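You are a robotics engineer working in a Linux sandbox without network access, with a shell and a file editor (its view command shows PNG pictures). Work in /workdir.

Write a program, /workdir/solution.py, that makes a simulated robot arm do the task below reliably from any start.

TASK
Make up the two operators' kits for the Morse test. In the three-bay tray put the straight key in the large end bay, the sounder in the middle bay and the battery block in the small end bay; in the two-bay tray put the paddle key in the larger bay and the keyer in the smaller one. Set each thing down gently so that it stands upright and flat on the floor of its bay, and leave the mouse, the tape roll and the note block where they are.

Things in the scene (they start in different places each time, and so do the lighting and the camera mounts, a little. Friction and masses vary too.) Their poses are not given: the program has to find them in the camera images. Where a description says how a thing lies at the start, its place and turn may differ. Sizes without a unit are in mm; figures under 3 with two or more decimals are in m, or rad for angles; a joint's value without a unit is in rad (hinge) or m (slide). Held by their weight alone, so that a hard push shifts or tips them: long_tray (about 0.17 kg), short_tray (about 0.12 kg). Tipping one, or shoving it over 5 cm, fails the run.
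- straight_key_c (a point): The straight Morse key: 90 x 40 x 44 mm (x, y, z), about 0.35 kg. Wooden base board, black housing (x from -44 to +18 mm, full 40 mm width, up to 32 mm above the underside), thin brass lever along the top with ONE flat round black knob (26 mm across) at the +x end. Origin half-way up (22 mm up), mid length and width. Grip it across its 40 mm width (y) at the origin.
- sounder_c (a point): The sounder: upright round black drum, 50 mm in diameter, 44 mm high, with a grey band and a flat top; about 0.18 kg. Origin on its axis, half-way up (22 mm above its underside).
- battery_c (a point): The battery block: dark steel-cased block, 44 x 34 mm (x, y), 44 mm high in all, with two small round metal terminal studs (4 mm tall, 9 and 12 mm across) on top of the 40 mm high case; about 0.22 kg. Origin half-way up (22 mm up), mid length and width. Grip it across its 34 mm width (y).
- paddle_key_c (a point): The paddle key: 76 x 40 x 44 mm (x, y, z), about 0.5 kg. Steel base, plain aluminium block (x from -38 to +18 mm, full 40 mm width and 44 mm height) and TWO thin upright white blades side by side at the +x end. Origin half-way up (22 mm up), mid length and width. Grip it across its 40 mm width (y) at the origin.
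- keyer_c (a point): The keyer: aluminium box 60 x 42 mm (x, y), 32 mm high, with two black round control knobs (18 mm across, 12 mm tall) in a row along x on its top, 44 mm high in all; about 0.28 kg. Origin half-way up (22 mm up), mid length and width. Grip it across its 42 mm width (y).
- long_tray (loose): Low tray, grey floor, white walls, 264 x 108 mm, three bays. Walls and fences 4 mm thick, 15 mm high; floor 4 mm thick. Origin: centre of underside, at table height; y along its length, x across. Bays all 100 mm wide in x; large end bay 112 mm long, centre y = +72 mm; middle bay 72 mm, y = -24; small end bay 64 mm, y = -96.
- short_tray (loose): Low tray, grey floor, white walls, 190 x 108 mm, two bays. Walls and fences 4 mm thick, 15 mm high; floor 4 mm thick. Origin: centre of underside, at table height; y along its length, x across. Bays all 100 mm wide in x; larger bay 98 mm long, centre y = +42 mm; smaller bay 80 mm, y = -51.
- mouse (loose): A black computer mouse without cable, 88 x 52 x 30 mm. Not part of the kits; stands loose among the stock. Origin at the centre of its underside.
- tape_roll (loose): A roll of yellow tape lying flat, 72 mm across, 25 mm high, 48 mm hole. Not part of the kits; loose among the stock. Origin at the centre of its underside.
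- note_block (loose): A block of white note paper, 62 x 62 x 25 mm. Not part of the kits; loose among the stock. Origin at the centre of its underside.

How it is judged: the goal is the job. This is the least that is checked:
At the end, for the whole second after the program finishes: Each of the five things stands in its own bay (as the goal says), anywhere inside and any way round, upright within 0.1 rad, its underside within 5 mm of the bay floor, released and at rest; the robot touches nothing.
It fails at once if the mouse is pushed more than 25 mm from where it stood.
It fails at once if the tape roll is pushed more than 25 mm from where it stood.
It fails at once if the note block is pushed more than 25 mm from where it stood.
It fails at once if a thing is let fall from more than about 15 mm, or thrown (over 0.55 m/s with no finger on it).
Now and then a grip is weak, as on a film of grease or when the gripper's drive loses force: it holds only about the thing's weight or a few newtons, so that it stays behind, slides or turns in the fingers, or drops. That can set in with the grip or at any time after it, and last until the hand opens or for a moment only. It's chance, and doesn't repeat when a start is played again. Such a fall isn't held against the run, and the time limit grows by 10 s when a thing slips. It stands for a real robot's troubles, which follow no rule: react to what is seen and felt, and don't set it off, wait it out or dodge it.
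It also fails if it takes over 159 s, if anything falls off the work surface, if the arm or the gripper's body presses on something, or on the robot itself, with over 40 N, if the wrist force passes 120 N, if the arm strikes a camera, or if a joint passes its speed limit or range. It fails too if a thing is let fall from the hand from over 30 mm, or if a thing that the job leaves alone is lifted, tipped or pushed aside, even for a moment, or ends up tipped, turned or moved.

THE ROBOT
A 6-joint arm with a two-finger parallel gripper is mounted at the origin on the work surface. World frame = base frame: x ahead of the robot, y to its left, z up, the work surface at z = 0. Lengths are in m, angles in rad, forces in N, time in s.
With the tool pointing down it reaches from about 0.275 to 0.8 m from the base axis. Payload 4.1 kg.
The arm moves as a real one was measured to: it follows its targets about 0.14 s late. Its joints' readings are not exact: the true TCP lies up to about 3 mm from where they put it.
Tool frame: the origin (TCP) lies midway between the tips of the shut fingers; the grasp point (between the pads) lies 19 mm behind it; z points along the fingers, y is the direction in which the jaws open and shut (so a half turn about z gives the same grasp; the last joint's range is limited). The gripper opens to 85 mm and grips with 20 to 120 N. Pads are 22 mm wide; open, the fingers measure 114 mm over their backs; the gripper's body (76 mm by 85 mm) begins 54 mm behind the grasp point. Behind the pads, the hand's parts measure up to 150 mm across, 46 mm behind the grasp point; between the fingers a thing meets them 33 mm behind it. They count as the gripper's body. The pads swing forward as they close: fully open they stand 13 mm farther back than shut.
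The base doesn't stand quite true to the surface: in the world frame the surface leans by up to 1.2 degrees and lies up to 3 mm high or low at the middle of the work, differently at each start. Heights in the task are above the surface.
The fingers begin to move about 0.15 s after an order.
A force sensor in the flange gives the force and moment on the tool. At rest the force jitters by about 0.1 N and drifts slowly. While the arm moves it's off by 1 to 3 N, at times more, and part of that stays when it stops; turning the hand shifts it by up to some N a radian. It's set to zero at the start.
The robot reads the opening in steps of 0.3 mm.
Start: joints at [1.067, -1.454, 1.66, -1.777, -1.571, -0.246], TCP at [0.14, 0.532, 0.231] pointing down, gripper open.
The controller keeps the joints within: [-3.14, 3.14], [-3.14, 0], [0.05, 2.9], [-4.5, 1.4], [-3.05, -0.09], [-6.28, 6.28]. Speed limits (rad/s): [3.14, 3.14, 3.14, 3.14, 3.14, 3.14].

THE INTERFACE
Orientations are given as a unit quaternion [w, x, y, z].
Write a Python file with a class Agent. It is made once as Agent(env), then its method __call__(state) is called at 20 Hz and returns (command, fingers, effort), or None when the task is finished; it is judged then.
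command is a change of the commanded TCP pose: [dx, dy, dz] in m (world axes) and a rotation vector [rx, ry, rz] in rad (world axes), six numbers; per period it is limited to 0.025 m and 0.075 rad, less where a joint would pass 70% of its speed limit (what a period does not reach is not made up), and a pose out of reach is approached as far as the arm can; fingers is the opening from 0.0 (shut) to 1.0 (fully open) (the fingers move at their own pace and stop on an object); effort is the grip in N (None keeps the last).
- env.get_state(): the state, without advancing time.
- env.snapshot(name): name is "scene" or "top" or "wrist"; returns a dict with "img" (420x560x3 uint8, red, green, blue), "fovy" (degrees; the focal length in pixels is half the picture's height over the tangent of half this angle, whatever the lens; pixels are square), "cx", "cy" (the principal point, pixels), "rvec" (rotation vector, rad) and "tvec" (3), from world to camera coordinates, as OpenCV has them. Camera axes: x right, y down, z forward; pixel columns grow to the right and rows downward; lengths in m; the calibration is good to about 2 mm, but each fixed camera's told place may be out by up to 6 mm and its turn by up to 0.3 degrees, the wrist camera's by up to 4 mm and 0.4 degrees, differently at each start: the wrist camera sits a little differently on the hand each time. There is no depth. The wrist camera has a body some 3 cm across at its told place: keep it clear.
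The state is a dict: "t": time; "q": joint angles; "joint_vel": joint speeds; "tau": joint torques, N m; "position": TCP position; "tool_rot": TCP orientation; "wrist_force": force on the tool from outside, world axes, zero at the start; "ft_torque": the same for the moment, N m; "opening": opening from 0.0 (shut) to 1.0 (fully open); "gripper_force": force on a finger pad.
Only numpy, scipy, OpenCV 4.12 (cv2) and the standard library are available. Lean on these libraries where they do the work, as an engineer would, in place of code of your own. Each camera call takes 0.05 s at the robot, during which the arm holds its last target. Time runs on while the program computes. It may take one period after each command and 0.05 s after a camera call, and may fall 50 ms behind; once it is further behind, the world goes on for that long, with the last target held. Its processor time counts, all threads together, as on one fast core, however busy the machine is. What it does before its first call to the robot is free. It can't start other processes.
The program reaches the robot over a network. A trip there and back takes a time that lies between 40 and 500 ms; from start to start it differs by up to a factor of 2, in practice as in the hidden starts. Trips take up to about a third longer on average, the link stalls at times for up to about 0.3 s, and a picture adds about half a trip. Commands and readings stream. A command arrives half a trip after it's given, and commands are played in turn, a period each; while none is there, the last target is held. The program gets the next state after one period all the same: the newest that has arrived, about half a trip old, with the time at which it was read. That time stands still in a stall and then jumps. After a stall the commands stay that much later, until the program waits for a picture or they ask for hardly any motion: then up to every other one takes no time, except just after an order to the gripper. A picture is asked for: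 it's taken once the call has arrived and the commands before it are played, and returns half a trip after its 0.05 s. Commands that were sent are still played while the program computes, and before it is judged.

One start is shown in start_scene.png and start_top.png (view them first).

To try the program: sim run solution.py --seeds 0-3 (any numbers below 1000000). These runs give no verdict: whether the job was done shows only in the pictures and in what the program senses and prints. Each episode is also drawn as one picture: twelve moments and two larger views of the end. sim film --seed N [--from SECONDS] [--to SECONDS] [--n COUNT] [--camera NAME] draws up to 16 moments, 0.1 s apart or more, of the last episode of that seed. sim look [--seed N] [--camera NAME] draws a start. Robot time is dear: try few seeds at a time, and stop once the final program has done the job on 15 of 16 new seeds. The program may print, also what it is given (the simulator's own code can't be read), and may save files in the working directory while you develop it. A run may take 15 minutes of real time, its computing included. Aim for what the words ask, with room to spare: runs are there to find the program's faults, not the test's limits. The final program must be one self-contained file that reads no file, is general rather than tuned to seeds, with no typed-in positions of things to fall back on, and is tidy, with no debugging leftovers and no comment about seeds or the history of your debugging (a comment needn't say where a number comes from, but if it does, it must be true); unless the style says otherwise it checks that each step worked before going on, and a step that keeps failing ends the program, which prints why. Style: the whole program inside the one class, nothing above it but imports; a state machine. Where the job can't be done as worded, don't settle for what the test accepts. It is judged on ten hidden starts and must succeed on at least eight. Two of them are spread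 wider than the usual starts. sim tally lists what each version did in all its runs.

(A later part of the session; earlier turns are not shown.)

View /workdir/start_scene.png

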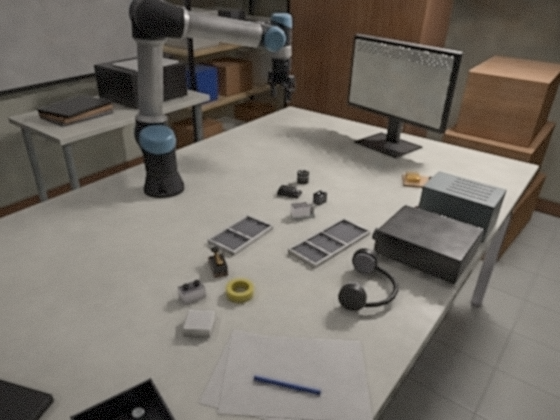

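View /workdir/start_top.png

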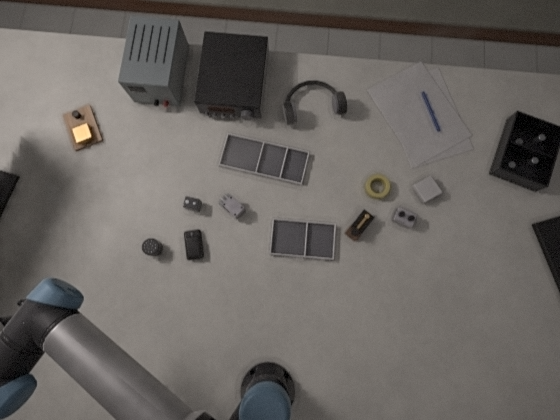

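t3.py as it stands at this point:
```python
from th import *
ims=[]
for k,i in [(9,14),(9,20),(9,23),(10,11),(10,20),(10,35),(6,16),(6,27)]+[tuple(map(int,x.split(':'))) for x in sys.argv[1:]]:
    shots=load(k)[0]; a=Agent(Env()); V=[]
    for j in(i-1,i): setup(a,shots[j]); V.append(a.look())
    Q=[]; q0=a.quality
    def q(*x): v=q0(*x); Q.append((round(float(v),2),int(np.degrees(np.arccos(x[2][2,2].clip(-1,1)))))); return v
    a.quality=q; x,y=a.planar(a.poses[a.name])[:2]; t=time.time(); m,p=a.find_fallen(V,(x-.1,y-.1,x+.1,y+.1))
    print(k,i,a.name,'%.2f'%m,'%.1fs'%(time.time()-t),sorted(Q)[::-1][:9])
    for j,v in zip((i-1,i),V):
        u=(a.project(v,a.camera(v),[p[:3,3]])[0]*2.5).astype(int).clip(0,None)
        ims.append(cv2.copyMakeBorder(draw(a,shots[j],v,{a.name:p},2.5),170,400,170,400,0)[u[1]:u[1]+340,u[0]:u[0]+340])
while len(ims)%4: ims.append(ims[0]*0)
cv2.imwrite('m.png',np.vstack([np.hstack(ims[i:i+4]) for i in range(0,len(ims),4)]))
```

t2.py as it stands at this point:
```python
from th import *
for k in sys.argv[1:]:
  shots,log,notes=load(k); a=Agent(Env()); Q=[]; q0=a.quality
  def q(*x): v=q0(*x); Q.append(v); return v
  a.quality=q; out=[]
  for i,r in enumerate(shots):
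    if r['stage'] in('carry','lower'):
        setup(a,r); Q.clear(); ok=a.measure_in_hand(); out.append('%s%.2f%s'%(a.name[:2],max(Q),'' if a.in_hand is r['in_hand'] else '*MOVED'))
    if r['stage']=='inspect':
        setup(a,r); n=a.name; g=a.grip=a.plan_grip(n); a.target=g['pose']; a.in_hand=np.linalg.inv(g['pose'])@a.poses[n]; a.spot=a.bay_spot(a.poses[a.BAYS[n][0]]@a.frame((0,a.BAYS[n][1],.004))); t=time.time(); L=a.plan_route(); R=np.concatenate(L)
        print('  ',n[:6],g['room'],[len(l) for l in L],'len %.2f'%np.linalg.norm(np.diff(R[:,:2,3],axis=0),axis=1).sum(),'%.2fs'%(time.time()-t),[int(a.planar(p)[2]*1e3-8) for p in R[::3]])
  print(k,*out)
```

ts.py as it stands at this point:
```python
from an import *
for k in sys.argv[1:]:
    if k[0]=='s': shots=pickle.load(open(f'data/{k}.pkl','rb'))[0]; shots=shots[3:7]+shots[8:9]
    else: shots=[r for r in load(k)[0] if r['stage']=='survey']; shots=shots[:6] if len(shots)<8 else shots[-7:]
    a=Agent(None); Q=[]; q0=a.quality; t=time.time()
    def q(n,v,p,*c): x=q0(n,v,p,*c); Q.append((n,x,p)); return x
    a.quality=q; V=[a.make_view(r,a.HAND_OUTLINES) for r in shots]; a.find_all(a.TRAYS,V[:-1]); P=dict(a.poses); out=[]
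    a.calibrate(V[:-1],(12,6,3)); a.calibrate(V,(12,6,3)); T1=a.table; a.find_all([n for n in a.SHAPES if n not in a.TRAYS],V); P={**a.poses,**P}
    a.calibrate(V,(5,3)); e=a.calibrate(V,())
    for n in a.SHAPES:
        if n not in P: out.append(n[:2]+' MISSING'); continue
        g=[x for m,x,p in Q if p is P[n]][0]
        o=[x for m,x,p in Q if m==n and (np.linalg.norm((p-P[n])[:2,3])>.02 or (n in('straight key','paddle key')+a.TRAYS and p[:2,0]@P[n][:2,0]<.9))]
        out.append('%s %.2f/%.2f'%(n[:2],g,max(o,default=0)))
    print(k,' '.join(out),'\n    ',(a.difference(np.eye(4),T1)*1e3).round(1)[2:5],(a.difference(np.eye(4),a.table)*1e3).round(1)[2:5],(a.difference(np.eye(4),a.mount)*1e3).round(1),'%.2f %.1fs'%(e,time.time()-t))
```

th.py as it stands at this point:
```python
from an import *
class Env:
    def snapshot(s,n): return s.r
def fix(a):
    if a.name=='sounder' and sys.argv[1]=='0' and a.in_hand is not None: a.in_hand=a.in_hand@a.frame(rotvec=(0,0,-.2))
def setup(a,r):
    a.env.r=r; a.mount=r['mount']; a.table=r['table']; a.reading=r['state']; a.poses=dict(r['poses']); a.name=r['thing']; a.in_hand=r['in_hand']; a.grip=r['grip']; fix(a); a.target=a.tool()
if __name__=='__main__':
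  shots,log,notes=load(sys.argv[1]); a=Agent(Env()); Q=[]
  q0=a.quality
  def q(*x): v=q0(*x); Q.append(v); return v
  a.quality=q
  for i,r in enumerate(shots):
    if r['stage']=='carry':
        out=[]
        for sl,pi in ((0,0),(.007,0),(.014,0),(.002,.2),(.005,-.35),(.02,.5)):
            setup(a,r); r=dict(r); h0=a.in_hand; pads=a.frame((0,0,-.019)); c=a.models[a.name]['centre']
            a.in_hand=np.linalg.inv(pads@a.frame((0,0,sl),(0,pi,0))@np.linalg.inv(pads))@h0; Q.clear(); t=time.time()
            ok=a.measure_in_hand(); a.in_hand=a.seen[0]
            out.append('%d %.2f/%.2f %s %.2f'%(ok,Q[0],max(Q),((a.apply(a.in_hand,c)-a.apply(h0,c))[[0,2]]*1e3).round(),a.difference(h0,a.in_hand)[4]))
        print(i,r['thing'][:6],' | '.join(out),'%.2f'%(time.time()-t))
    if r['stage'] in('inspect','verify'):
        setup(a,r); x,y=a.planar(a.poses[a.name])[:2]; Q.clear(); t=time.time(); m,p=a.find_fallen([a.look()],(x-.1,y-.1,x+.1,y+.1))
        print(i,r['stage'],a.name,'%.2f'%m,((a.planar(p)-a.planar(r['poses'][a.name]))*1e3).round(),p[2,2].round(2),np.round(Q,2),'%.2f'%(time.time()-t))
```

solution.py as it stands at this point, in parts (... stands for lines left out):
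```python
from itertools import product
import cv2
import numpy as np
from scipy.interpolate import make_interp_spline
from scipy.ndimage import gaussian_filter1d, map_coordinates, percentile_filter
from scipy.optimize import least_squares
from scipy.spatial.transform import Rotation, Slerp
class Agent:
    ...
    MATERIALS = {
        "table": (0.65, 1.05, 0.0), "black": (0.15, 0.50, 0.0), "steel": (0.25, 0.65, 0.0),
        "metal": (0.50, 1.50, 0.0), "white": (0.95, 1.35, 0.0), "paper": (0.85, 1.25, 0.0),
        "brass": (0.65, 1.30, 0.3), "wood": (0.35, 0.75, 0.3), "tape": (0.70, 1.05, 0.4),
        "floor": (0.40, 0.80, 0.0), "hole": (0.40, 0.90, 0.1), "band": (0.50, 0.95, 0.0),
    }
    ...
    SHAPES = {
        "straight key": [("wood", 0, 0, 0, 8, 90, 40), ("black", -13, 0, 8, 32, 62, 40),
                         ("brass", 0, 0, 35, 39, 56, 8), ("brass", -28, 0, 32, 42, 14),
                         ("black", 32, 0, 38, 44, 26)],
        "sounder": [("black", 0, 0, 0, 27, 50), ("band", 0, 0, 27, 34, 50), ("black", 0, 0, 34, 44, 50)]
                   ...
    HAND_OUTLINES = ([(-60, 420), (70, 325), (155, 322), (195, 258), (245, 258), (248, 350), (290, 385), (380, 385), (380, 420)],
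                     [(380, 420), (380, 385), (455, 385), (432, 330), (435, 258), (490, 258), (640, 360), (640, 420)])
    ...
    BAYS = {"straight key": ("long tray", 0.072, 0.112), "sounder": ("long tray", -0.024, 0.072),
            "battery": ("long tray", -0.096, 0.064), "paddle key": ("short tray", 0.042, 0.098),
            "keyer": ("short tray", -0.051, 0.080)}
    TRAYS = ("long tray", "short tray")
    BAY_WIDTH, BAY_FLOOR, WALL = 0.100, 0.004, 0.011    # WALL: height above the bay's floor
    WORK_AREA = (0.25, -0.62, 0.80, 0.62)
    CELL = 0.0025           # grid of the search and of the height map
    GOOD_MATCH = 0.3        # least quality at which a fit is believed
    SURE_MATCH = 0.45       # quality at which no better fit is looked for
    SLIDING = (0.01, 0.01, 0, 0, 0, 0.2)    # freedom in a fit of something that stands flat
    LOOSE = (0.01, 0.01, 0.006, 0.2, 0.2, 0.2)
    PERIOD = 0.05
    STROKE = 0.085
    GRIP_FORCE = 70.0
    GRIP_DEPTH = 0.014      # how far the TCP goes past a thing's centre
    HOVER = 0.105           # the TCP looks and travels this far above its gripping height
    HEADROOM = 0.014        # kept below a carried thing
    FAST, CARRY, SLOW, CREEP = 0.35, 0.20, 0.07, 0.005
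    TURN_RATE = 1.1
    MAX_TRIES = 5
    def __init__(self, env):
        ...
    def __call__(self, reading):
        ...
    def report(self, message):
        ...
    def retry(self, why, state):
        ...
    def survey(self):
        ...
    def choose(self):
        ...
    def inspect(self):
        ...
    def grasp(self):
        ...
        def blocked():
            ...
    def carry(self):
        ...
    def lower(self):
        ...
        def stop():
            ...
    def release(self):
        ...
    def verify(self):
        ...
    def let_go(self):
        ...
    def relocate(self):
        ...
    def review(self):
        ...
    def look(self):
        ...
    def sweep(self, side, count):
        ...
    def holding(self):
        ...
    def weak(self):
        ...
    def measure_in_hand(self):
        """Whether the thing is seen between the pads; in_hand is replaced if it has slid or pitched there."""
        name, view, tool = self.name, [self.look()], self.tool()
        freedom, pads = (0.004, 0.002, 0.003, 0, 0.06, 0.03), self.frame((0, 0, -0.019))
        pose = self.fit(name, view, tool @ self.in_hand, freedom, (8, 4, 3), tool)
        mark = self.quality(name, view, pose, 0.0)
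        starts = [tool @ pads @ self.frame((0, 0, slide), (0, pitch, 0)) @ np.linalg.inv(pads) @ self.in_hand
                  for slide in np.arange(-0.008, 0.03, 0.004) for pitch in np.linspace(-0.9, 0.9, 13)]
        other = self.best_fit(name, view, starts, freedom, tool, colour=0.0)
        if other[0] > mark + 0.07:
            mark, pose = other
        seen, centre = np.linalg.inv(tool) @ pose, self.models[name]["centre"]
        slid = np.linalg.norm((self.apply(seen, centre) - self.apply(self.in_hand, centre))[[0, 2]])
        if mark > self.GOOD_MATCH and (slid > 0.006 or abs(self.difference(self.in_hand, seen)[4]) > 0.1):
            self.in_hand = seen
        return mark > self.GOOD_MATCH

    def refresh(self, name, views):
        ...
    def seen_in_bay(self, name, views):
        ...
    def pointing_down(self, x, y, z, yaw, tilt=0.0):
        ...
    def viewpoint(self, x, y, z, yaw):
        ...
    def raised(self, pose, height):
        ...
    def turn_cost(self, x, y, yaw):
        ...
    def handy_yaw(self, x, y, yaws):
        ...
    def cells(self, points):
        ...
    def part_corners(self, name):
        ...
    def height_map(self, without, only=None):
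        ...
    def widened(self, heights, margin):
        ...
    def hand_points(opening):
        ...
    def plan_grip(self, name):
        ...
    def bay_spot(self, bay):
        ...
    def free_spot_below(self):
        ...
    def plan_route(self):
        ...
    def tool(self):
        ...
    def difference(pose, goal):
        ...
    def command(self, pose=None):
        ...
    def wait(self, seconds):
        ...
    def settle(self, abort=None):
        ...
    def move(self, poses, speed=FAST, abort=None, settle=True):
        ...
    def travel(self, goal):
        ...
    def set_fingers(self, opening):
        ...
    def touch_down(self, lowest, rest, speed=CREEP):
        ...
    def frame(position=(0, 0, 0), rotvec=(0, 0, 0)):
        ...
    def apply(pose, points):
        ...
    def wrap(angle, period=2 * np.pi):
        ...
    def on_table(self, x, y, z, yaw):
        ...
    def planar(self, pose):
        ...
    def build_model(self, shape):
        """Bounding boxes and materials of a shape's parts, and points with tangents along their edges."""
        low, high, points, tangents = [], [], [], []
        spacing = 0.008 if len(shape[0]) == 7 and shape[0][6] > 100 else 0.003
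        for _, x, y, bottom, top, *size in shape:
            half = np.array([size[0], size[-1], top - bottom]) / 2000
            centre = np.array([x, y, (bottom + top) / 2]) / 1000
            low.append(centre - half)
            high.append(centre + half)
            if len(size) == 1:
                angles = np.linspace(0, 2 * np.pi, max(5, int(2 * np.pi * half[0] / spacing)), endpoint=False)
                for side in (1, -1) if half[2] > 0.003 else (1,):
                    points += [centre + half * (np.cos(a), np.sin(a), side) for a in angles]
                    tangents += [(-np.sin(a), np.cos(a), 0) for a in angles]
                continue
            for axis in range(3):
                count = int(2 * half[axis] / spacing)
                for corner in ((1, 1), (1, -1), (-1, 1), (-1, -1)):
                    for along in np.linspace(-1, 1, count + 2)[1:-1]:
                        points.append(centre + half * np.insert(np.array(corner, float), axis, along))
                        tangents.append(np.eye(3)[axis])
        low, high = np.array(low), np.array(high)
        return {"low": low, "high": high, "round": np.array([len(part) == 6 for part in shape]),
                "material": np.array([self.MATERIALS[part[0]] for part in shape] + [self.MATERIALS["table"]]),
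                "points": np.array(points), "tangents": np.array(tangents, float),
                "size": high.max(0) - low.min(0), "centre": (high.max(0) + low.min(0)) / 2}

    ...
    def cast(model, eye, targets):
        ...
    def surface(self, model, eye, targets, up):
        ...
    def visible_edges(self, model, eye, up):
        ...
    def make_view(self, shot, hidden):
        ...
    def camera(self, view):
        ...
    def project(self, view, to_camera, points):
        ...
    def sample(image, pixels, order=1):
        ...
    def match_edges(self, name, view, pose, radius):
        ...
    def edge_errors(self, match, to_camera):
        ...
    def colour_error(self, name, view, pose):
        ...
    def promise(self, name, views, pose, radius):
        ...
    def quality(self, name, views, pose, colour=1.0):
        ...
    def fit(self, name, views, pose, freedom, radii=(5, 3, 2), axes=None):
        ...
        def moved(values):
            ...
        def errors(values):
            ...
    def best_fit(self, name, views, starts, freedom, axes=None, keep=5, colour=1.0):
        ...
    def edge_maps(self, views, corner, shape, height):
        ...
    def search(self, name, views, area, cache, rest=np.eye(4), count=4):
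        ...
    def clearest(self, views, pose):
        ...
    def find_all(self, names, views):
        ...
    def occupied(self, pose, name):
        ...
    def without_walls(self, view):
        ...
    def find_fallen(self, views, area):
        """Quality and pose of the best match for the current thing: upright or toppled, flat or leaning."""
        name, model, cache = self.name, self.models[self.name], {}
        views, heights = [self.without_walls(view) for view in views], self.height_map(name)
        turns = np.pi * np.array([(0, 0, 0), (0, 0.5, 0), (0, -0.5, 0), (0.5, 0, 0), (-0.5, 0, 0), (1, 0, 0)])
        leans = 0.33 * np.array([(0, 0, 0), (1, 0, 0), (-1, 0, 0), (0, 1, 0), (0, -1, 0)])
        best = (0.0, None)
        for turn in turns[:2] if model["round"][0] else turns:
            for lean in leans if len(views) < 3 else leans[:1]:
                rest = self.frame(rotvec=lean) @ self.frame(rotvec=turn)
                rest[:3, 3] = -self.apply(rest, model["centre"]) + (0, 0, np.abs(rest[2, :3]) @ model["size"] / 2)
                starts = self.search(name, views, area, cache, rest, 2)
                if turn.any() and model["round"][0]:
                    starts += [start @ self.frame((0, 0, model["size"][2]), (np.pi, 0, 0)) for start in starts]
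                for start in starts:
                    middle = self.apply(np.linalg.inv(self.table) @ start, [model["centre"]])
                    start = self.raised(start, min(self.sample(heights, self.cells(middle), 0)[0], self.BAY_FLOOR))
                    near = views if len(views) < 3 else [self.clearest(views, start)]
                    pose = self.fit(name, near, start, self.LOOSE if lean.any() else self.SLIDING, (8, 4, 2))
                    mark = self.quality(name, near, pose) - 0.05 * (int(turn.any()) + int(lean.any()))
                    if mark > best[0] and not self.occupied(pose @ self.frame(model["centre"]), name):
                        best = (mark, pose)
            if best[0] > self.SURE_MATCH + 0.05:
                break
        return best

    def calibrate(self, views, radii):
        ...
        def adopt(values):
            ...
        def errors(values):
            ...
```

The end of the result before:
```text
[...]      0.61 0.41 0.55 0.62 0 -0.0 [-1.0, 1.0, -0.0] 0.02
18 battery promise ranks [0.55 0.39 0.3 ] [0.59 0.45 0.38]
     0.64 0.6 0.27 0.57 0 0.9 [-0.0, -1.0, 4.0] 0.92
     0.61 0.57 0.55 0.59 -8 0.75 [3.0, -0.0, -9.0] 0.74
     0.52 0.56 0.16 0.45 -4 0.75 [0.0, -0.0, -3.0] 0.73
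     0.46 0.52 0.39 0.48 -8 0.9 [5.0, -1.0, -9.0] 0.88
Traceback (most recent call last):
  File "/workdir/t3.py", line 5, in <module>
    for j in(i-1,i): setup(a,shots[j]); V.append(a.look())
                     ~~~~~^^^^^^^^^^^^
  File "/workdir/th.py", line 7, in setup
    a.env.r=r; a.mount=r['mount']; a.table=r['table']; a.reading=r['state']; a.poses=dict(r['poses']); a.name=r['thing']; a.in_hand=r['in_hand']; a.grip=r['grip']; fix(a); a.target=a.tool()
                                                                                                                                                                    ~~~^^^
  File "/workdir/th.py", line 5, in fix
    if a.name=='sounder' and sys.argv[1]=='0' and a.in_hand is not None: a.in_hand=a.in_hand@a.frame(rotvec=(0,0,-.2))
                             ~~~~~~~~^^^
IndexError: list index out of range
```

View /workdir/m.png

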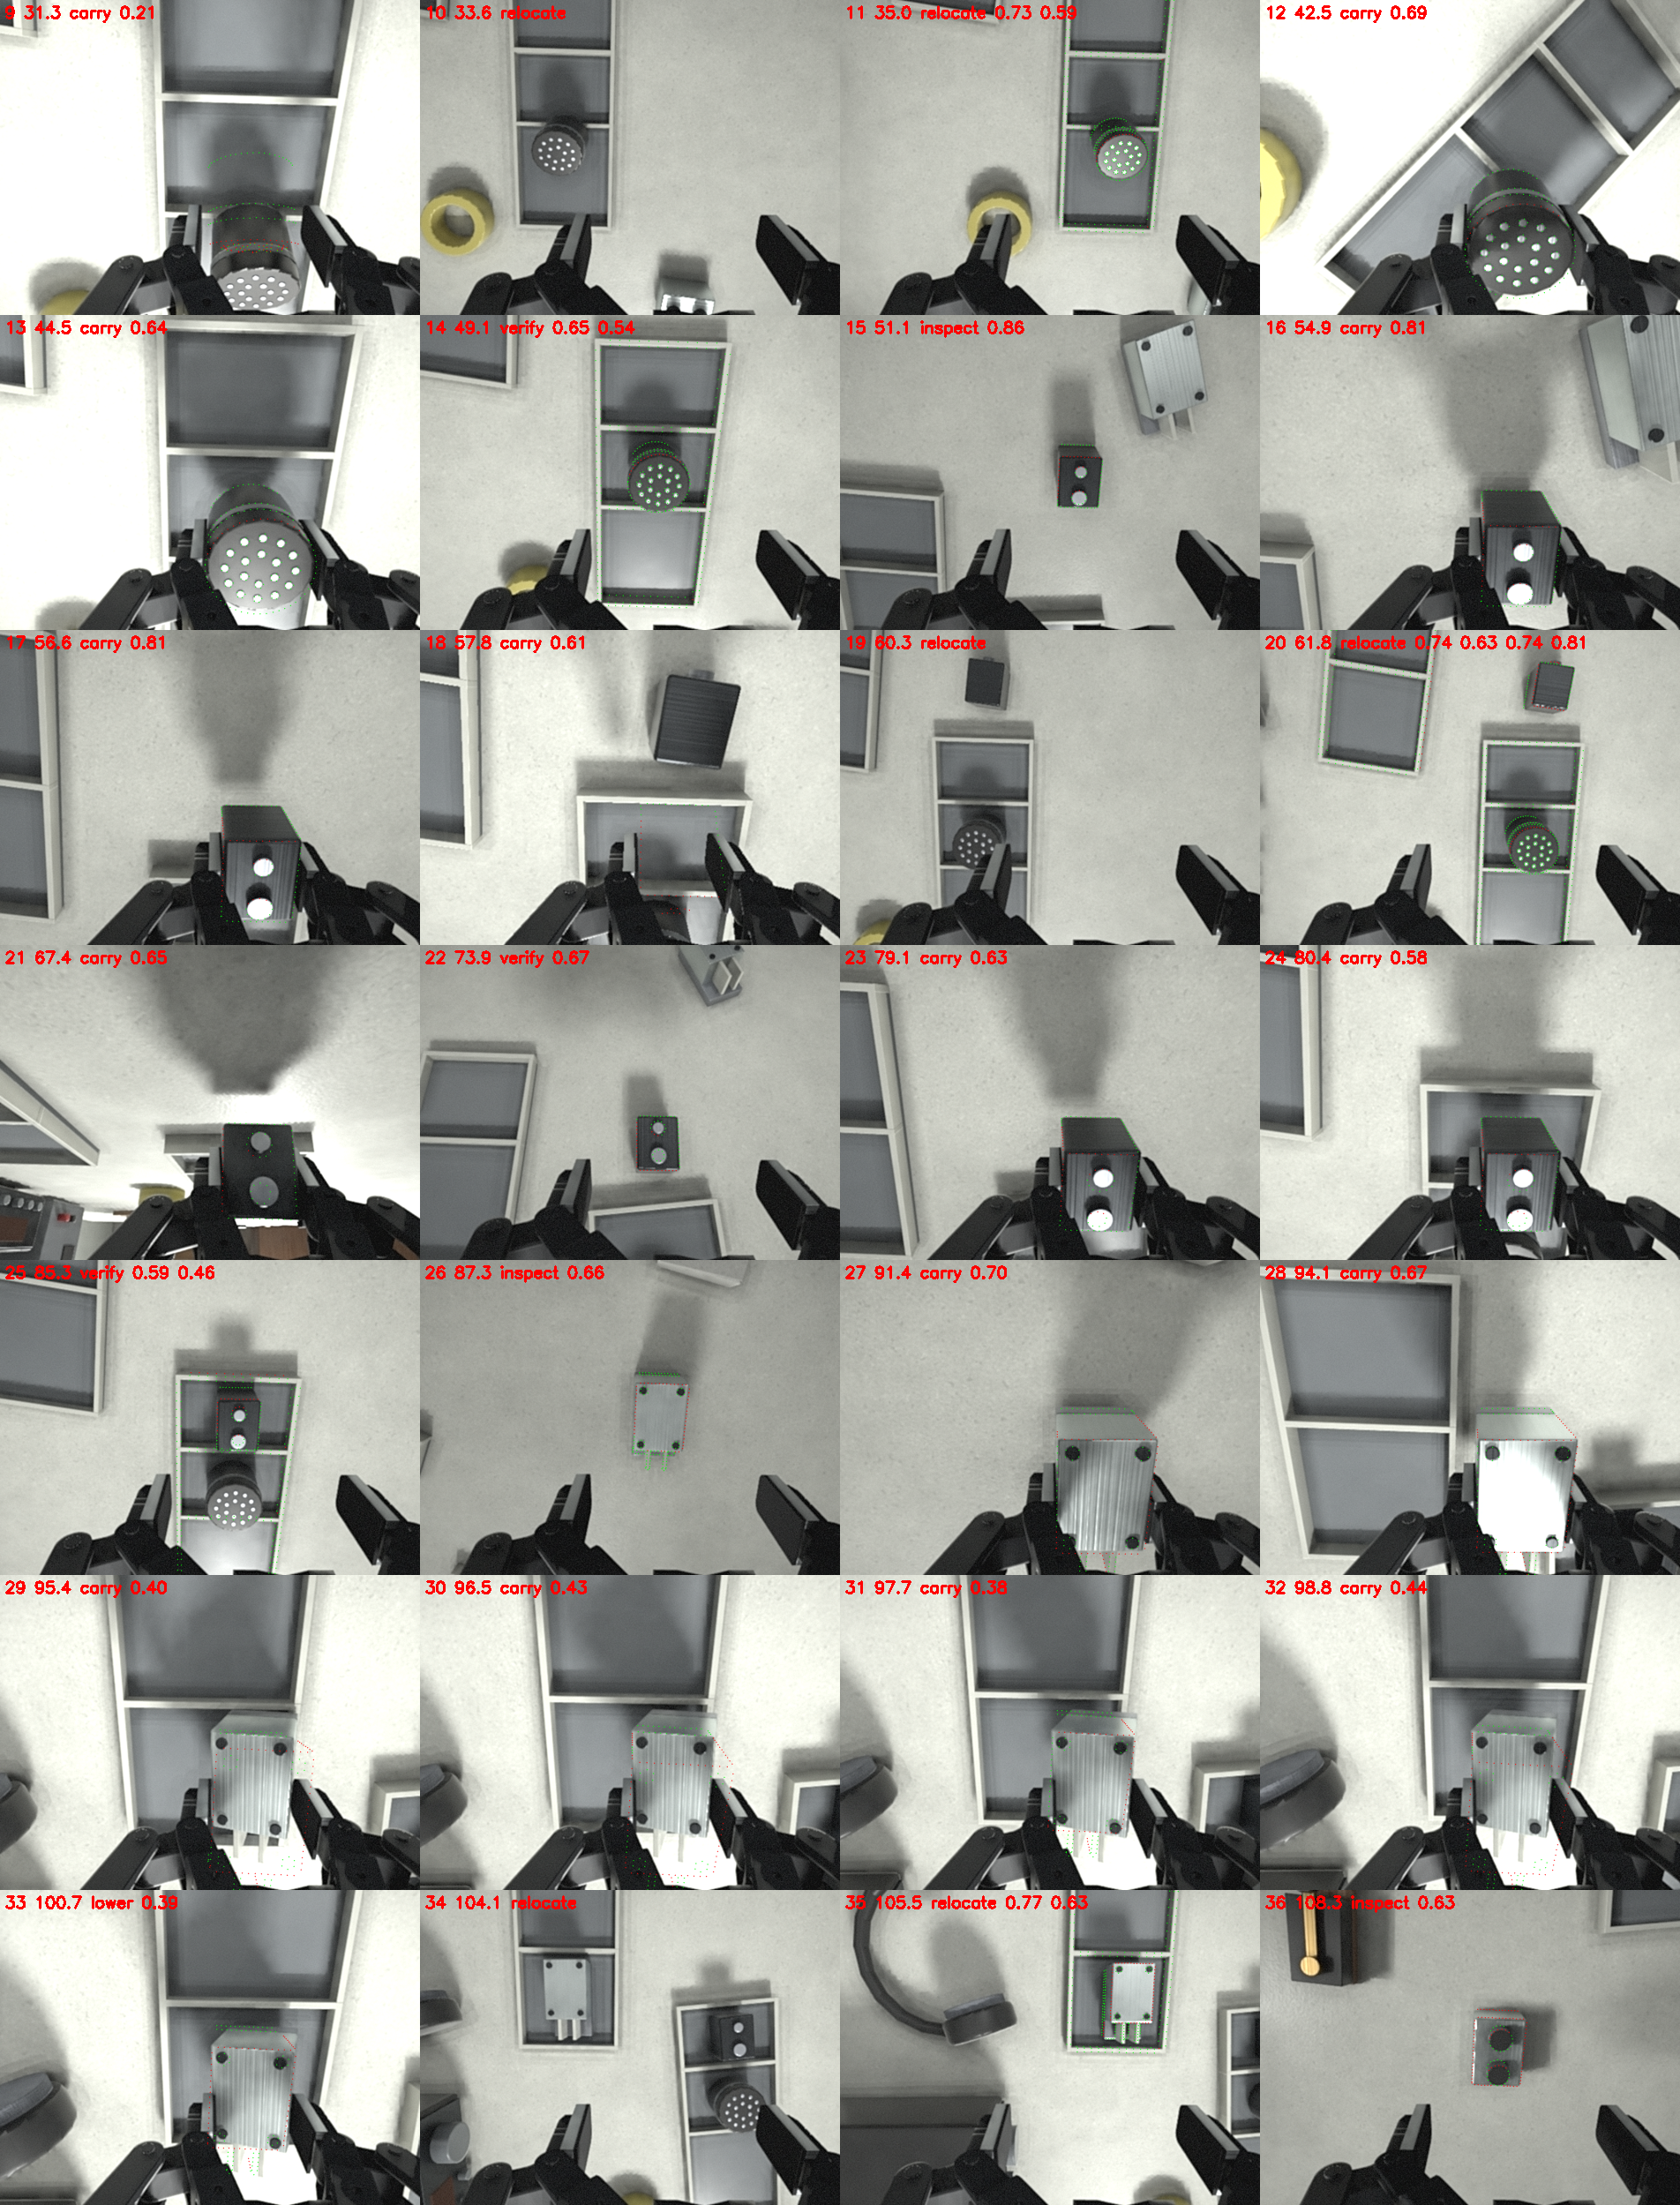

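```bash
cd /workdir; sed -i "s/sys.argv\[1\]=='0'/sys.argv[1:2]==['0']/" th.py; rm m.png; python3 t3.py
```

View /workdir/m.png

```text
9 14 keyer 0.71 0.5s [(0.71, 1), (0.66, 6), (0.66, 6), (0.65, 6), (0.47, 10), (0.44, 35), (0.39, 21), (0.36, 20), (0.33, 26)]
9 20 battery 0.41 1.4s [(0.5, 160), (0.5, 160), (0.46, 106), (0.46, 106), (0.46, 19), (0.44, 111), (0.44, 111), (0.44, 18), (0.42, 154)]
9 23 battery 0.49 1.6s [(0.58, 109), (0.54, 25), (0.48, 27), (0.47, 101), (0.46, 13), (0.45, 94), (0.45, 94), (0.44, 158), (0.44, 158)]
10 11 sounder 0.53 1.4s [(0.58, 18), (0.56, 18), (0.56, 18), (0.56, 18), (0.15, 0), (0.11, 27), (0.09, 27), (0.09, 27), (0.09, 26)]
10 20 battery 0.76 0.6s [(0.81, 90), (0.81, 86), (0.79, 95), (0.77, 87), (0.73, 88), (0.63, 95), (0.59, 83), (0.54, 96), (0.54, 4)]
10 35 paddle key 0.67 0.4s [(0.72, 4), (0.63, 0), (0.62, 6), (0.61, 0), (0.45, 22), (0.41, 19), (0.3, 16), (0.29, 14), (0.27, 18)]
6 16 sounder 0.66 1.0s [(0.66, 0), (0.57, 6), (0.56, 6), (0.55, 6), (0.54, 6), (0.39, 8), (0.14, 22), (0.14, 21), (0.13, 21)]
6 27 paddle key 0.69 0.7s [(0.7, 1), (0.69, 0), (0.63, 5), (0.61, 0), (0.54, 9), (0.42, 11), (0.41, 14), (0.35, 15), (0.35, 13)]
```

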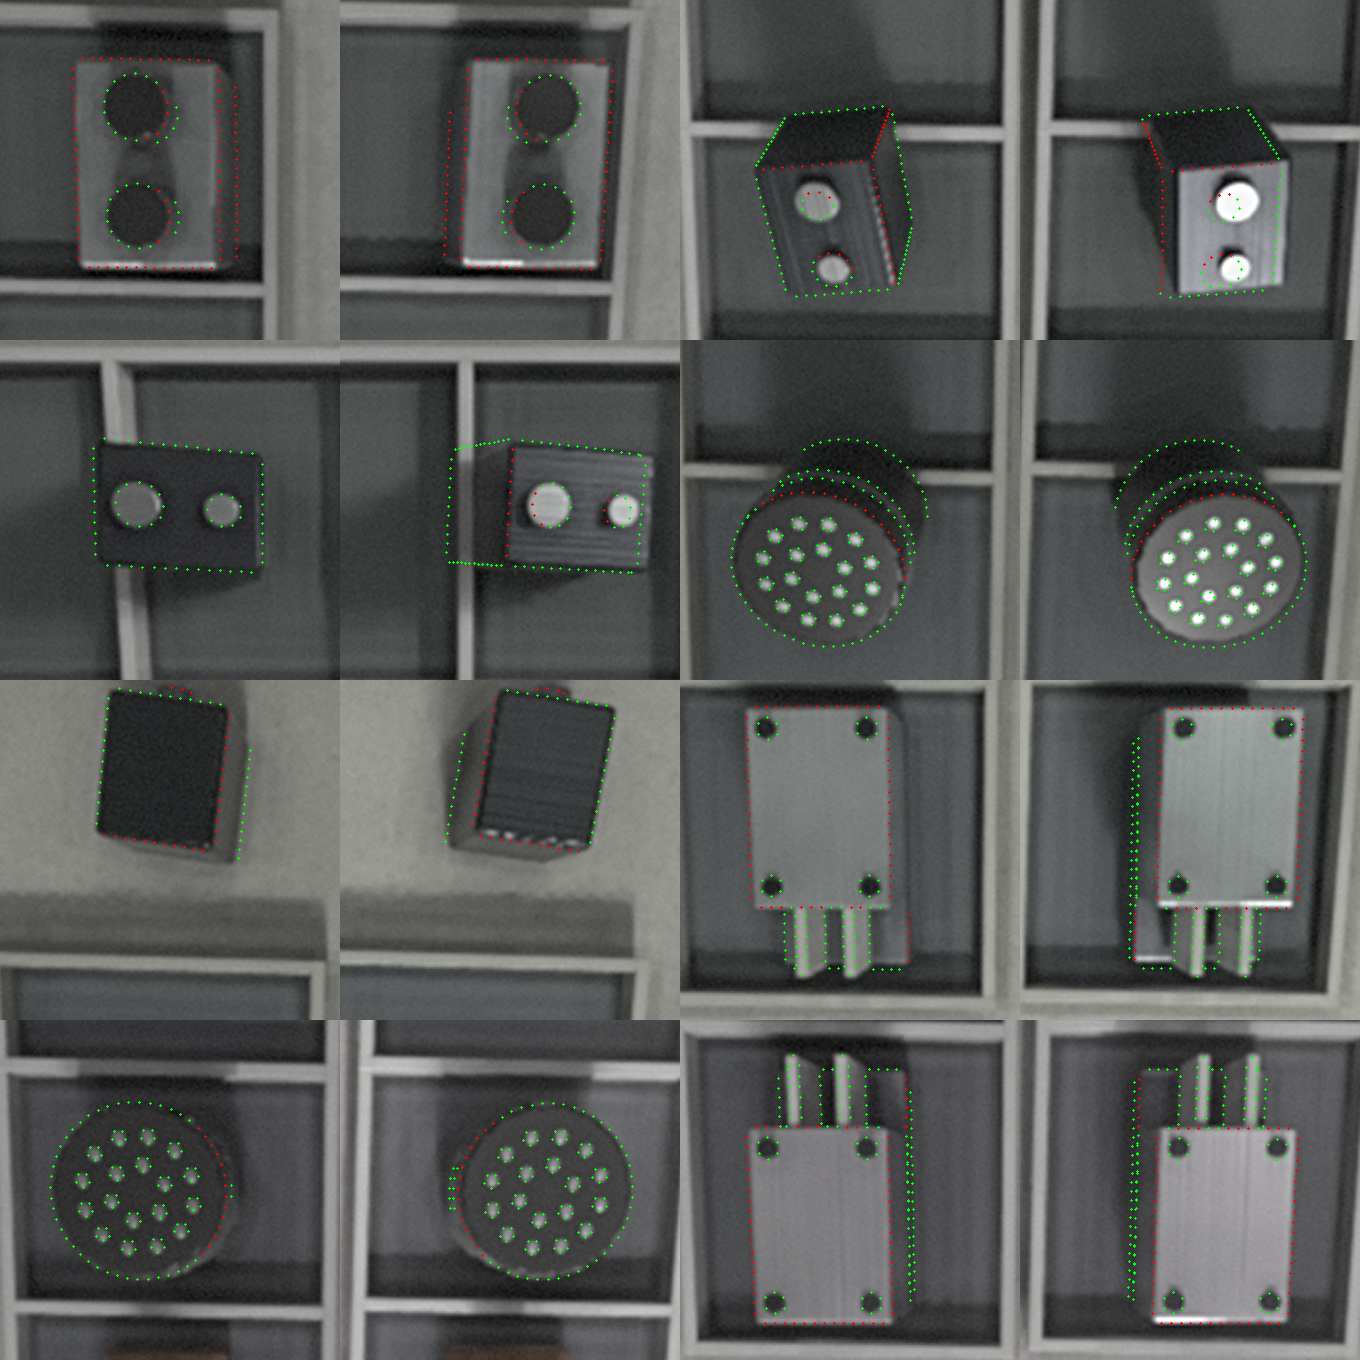

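```bash
cd /workdir; python3 - <<'E'
s=open('solution.py').read()
def rep(a,b,n=1):
    global s
    assert s.count(a)==n,(a,s.count(a)); s=s.replace(a,b)
def between(a,b,new):
    global s
    i=s.index(a); j=s.index(b,i); s=s[:i]+new+s[j:]
rep('''                angles = np.linspace(0, 2 * np.pi, max(5, int(2 * np.pi * half[0] / spacing)), endpoint=False)
''','''                # Studs, screws and knobs are the surest marks, so they get twice their share of points.
                count = max(5, int(2 * np.pi * half[0] / spacing)) * (2 if 5 < size[0] < 20 else 1)
                angles = np.linspace(0, 2 * np.pi, count, endpoint=False)
''')
between('''                starts = self.search(name, views, area, cache, rest, 2)
''','        return best\n','''                starts = self.search(name, views, area, cache, rest, 2)
                # The search is too coarse to tell one end from the other, so its best is also tried reversed.
                about = self.frame(model["centre"])
                axis = (np.pi, 0, 0) if turn.any() and model["round"][0] else self.frame(rotvec=turn)[2, :3] * np.pi
                starts.append(starts[0] @ about @ self.frame(rotvec=axis) @ np.linalg.inv(about))
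                for pose in starts:
                    middle = self.apply(np.linalg.inv(self.table) @ pose, [model["centre"]])
                    pose = self.raised(pose, min(self.sample(heights, self.cells(middle), 0)[0], self.BAY_FLOOR))
                    near = views if len(views) < 3 else [self.clearest(views, pose)]
                    pose = self.fit(name, near, pose, self.LOOSE if lean.any() else self.SLIDING, (8, 5, 3, 2))
                    mark = self.quality(name, near, pose) - 0.08 * np.linalg.norm(turn) - 0.06 * lean.any()
                    if mark > best[0] and not self.occupied(pose @ about, name):
                        best = (mark, pose)
            if best[0] > 0.6:
                break
''')
rep('''        if mark > self.GOOD_MATCH and (slid > 0.006 or abs(self.difference(self.in_hand, seen)[4]) > 0.1):
            self.in_hand = seen
        return mark > self.GOOD_MATCH''','''        if slid < 0.006 and abs(self.difference(self.in_hand, seen)[4]) < 0.1:
            return mark > self.GOOD_MATCH
        if mark > self.SURE_MATCH:
            self.in_hand = seen
        return mark > self.SURE_MATCH''')
rep('np.linspace(-0.9, 0.9, 13)','np.linspace(-0.72, 0.72, 13)')
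open('solution.py','w').write(s)
E
rm m.png; python3 t3.py; python3 t2.py 5 6 7 8 9 10 | grep -v '^  '; python3 ts.py s0 s1 s4 2 6 7 9 10 | grep st
```

View /workdir/m.png

```text
9 14 keyer 0.71 0.9s [(0.71, 1), (0.71, 1), (0.68, 5), (0.68, 5), (0.67, 6), (0.67, 6), (0.67, 6), (0.67, 6), (0.67, 5)]
9 20 battery 0.53 2.4s [(0.59, 17), (0.59, 17), (0.5, 160), (0.5, 160), (0.46, 106), (0.45, 106), (0.43, 111), (0.43, 111), (0.42, 154)]
9 23 battery 0.57 2.4s [(0.63, 12), (0.63, 12), (0.57, 24), (0.55, 1), (0.54, 82), (0.54, 13), (0.51, 80), (0.5, 94), (0.47, 95)]
10 11 sounder 0.52 3.1s [(0.58, 18), (0.58, 18), (0.57, 18), (0.57, 18), (0.56, 18), (0.56, 18), (0.56, 18), (0.56, 18), (0.2, 90)]
10 20 battery 0.66 0.8s [(0.82, 86), (0.82, 85), (0.79, 95), (0.79, 95), (0.79, 90), (0.77, 86), (0.76, 87), (0.73, 89), (0.66, 96)]
10 35 paddle key 0.69 0.7s [(0.75, 1), (0.74, 3), (0.68, 0), (0.65, 5), (0.64, 0), (0.63, 0), (0.59, 5), (0.48, 20), (0.44, 19)]
6 16 sounder 0.67 1.7s [(0.67, 0), (0.66, 0), (0.58, 6), (0.56, 6), (0.55, 6), (0.55, 6), (0.55, 6), (0.54, 6), (0.54, 6)]
6 27 paddle key 0.71 0.7s [(0.72, 1), (0.72, 1), (0.71, 0), (0.69, 2), (0.66, 0), (0.65, 0), (0.65, 0), (0.53, 9), (0.46, 10)]
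5 pa0.62 pa0.70 pa0.68 st0.59 st0.60 st0.58 ke0.48 ke0.59 ke0.51 so0.61 so0.62 so0.67 ba0.77 ba0.82 ba0.74
6 st0.63 st0.66 st0.59 so0.50 so0.56 so0.58 pa0.58 pa0.55 pa0.62 pa0.58 pa0.58 pa0.57 pa0.57 ba0.74 ba0.81 ba0.67 ke0.50 ke0.54 ke0.52
7 pa0.70 pa0.71 pa0.62 ke0.53 ke0.61 ke0.63 st0.69 st0.69 st0.63 ba0.81 ba0.82 ba0.78 so0.66 so0.64 so0.67
8 st0.55 st0.54 st0.53 ba0.65 ba0.62 ba0.53 so0.69 so0.72 so0.70 ke0.62 ke0.47 ke0.55 pa0.60 pa0.64 pa0.62
9 ke0.48 ke0.50 ke0.47 ke0.61 ke0.37 ba0.82 ba0.83 ba0.23
10 so0.60 so0.21 so0.69 so0.64 ba0.82 ba0.84 ba0.56*MOVED ba0.54*MOVED ba0.52 ba0.50 pa0.72 pa0.71 pa0.35 pa0.37 pa0.38 pa0.42 pa0.39 ke0.49 ke0.61 ke0.62 st0.69 st0.71 st0.63
s0 st 0.66/0.23 so 0.75/0.10 ba 0.77/0.32 pa 0.72/0.01 ke 0.67/0.32 mo 0.52/0.30 ta 0.65/-0.13 no 0.74/0.19 lo 0.82/0.64 sh 0.82/0.60 
s1 st 0.77/0.39 so 0.88/-0.05 ba 0.89/0.41 pa 0.77/0.52 ke 0.70/0.20 mo 0.57/0.27 ta 0.67/-0.08 no 0.92/0.31 lo 0.77/0.54 sh 0.84/0.58 
s4 st 0.70/0.25 so 0.84/0.01 ba 0.90/0.36 pa 0.72/0.39 ke 0.68/0.19 mo 0.70/0.41 ta 0.62/-0.24 no 0.80/0.20 lo 0.85/0.56 sh 0.86/0.68 
2 st 0.70/0.27 so 0.81/0.04 ba 0.92/0.43 pa 0.80/0.54 ke 0.78/0.14 mo 0.61/0.32 ta 0.60/-0.04 no 0.83/0.02 lo 0.74/0.58 sh 0.81/0.61 
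6 st 0.64/0.21 so 0.67/0.17 ba 0.84/0.38 pa 0.75/0.47 ke 0.77/0.27 mo 0.63/0.35 ta 0.66/-0.28 no 0.91/0.11 lo 0.87/0.62 sh 0.83/0.62 
7 st 0.70/0.26 so 0.70/0.07 ba 0.86/0.40 pa 0.77/0.41 ke 0.62/0.16 mo 0.60/0.28 ta 0.67/-0.12 no 0.81/0.10 lo 0.85/0.56 sh 0.82/0.66 
9 st 0.71/0.22 so 0.91/0.02 ba 0.89/0.46 pa 0.67/0.42 ke 0.71/0.38 mo 0.70/0.33 ta 0.63/0.01 no 0.91/-0.18 lo 0.79/0.54 sh 0.85/0.61 
10 st 0.59/0.07 so 0.62/0.08 ba 0.90/0.42 pa 0.76/0.58 ke 0.68/0.37 mo 0.62/0.27 ta 0.68/-0.12 no 0.85/0.24 lo 0.83/0.62 sh 0.84/0.65
```

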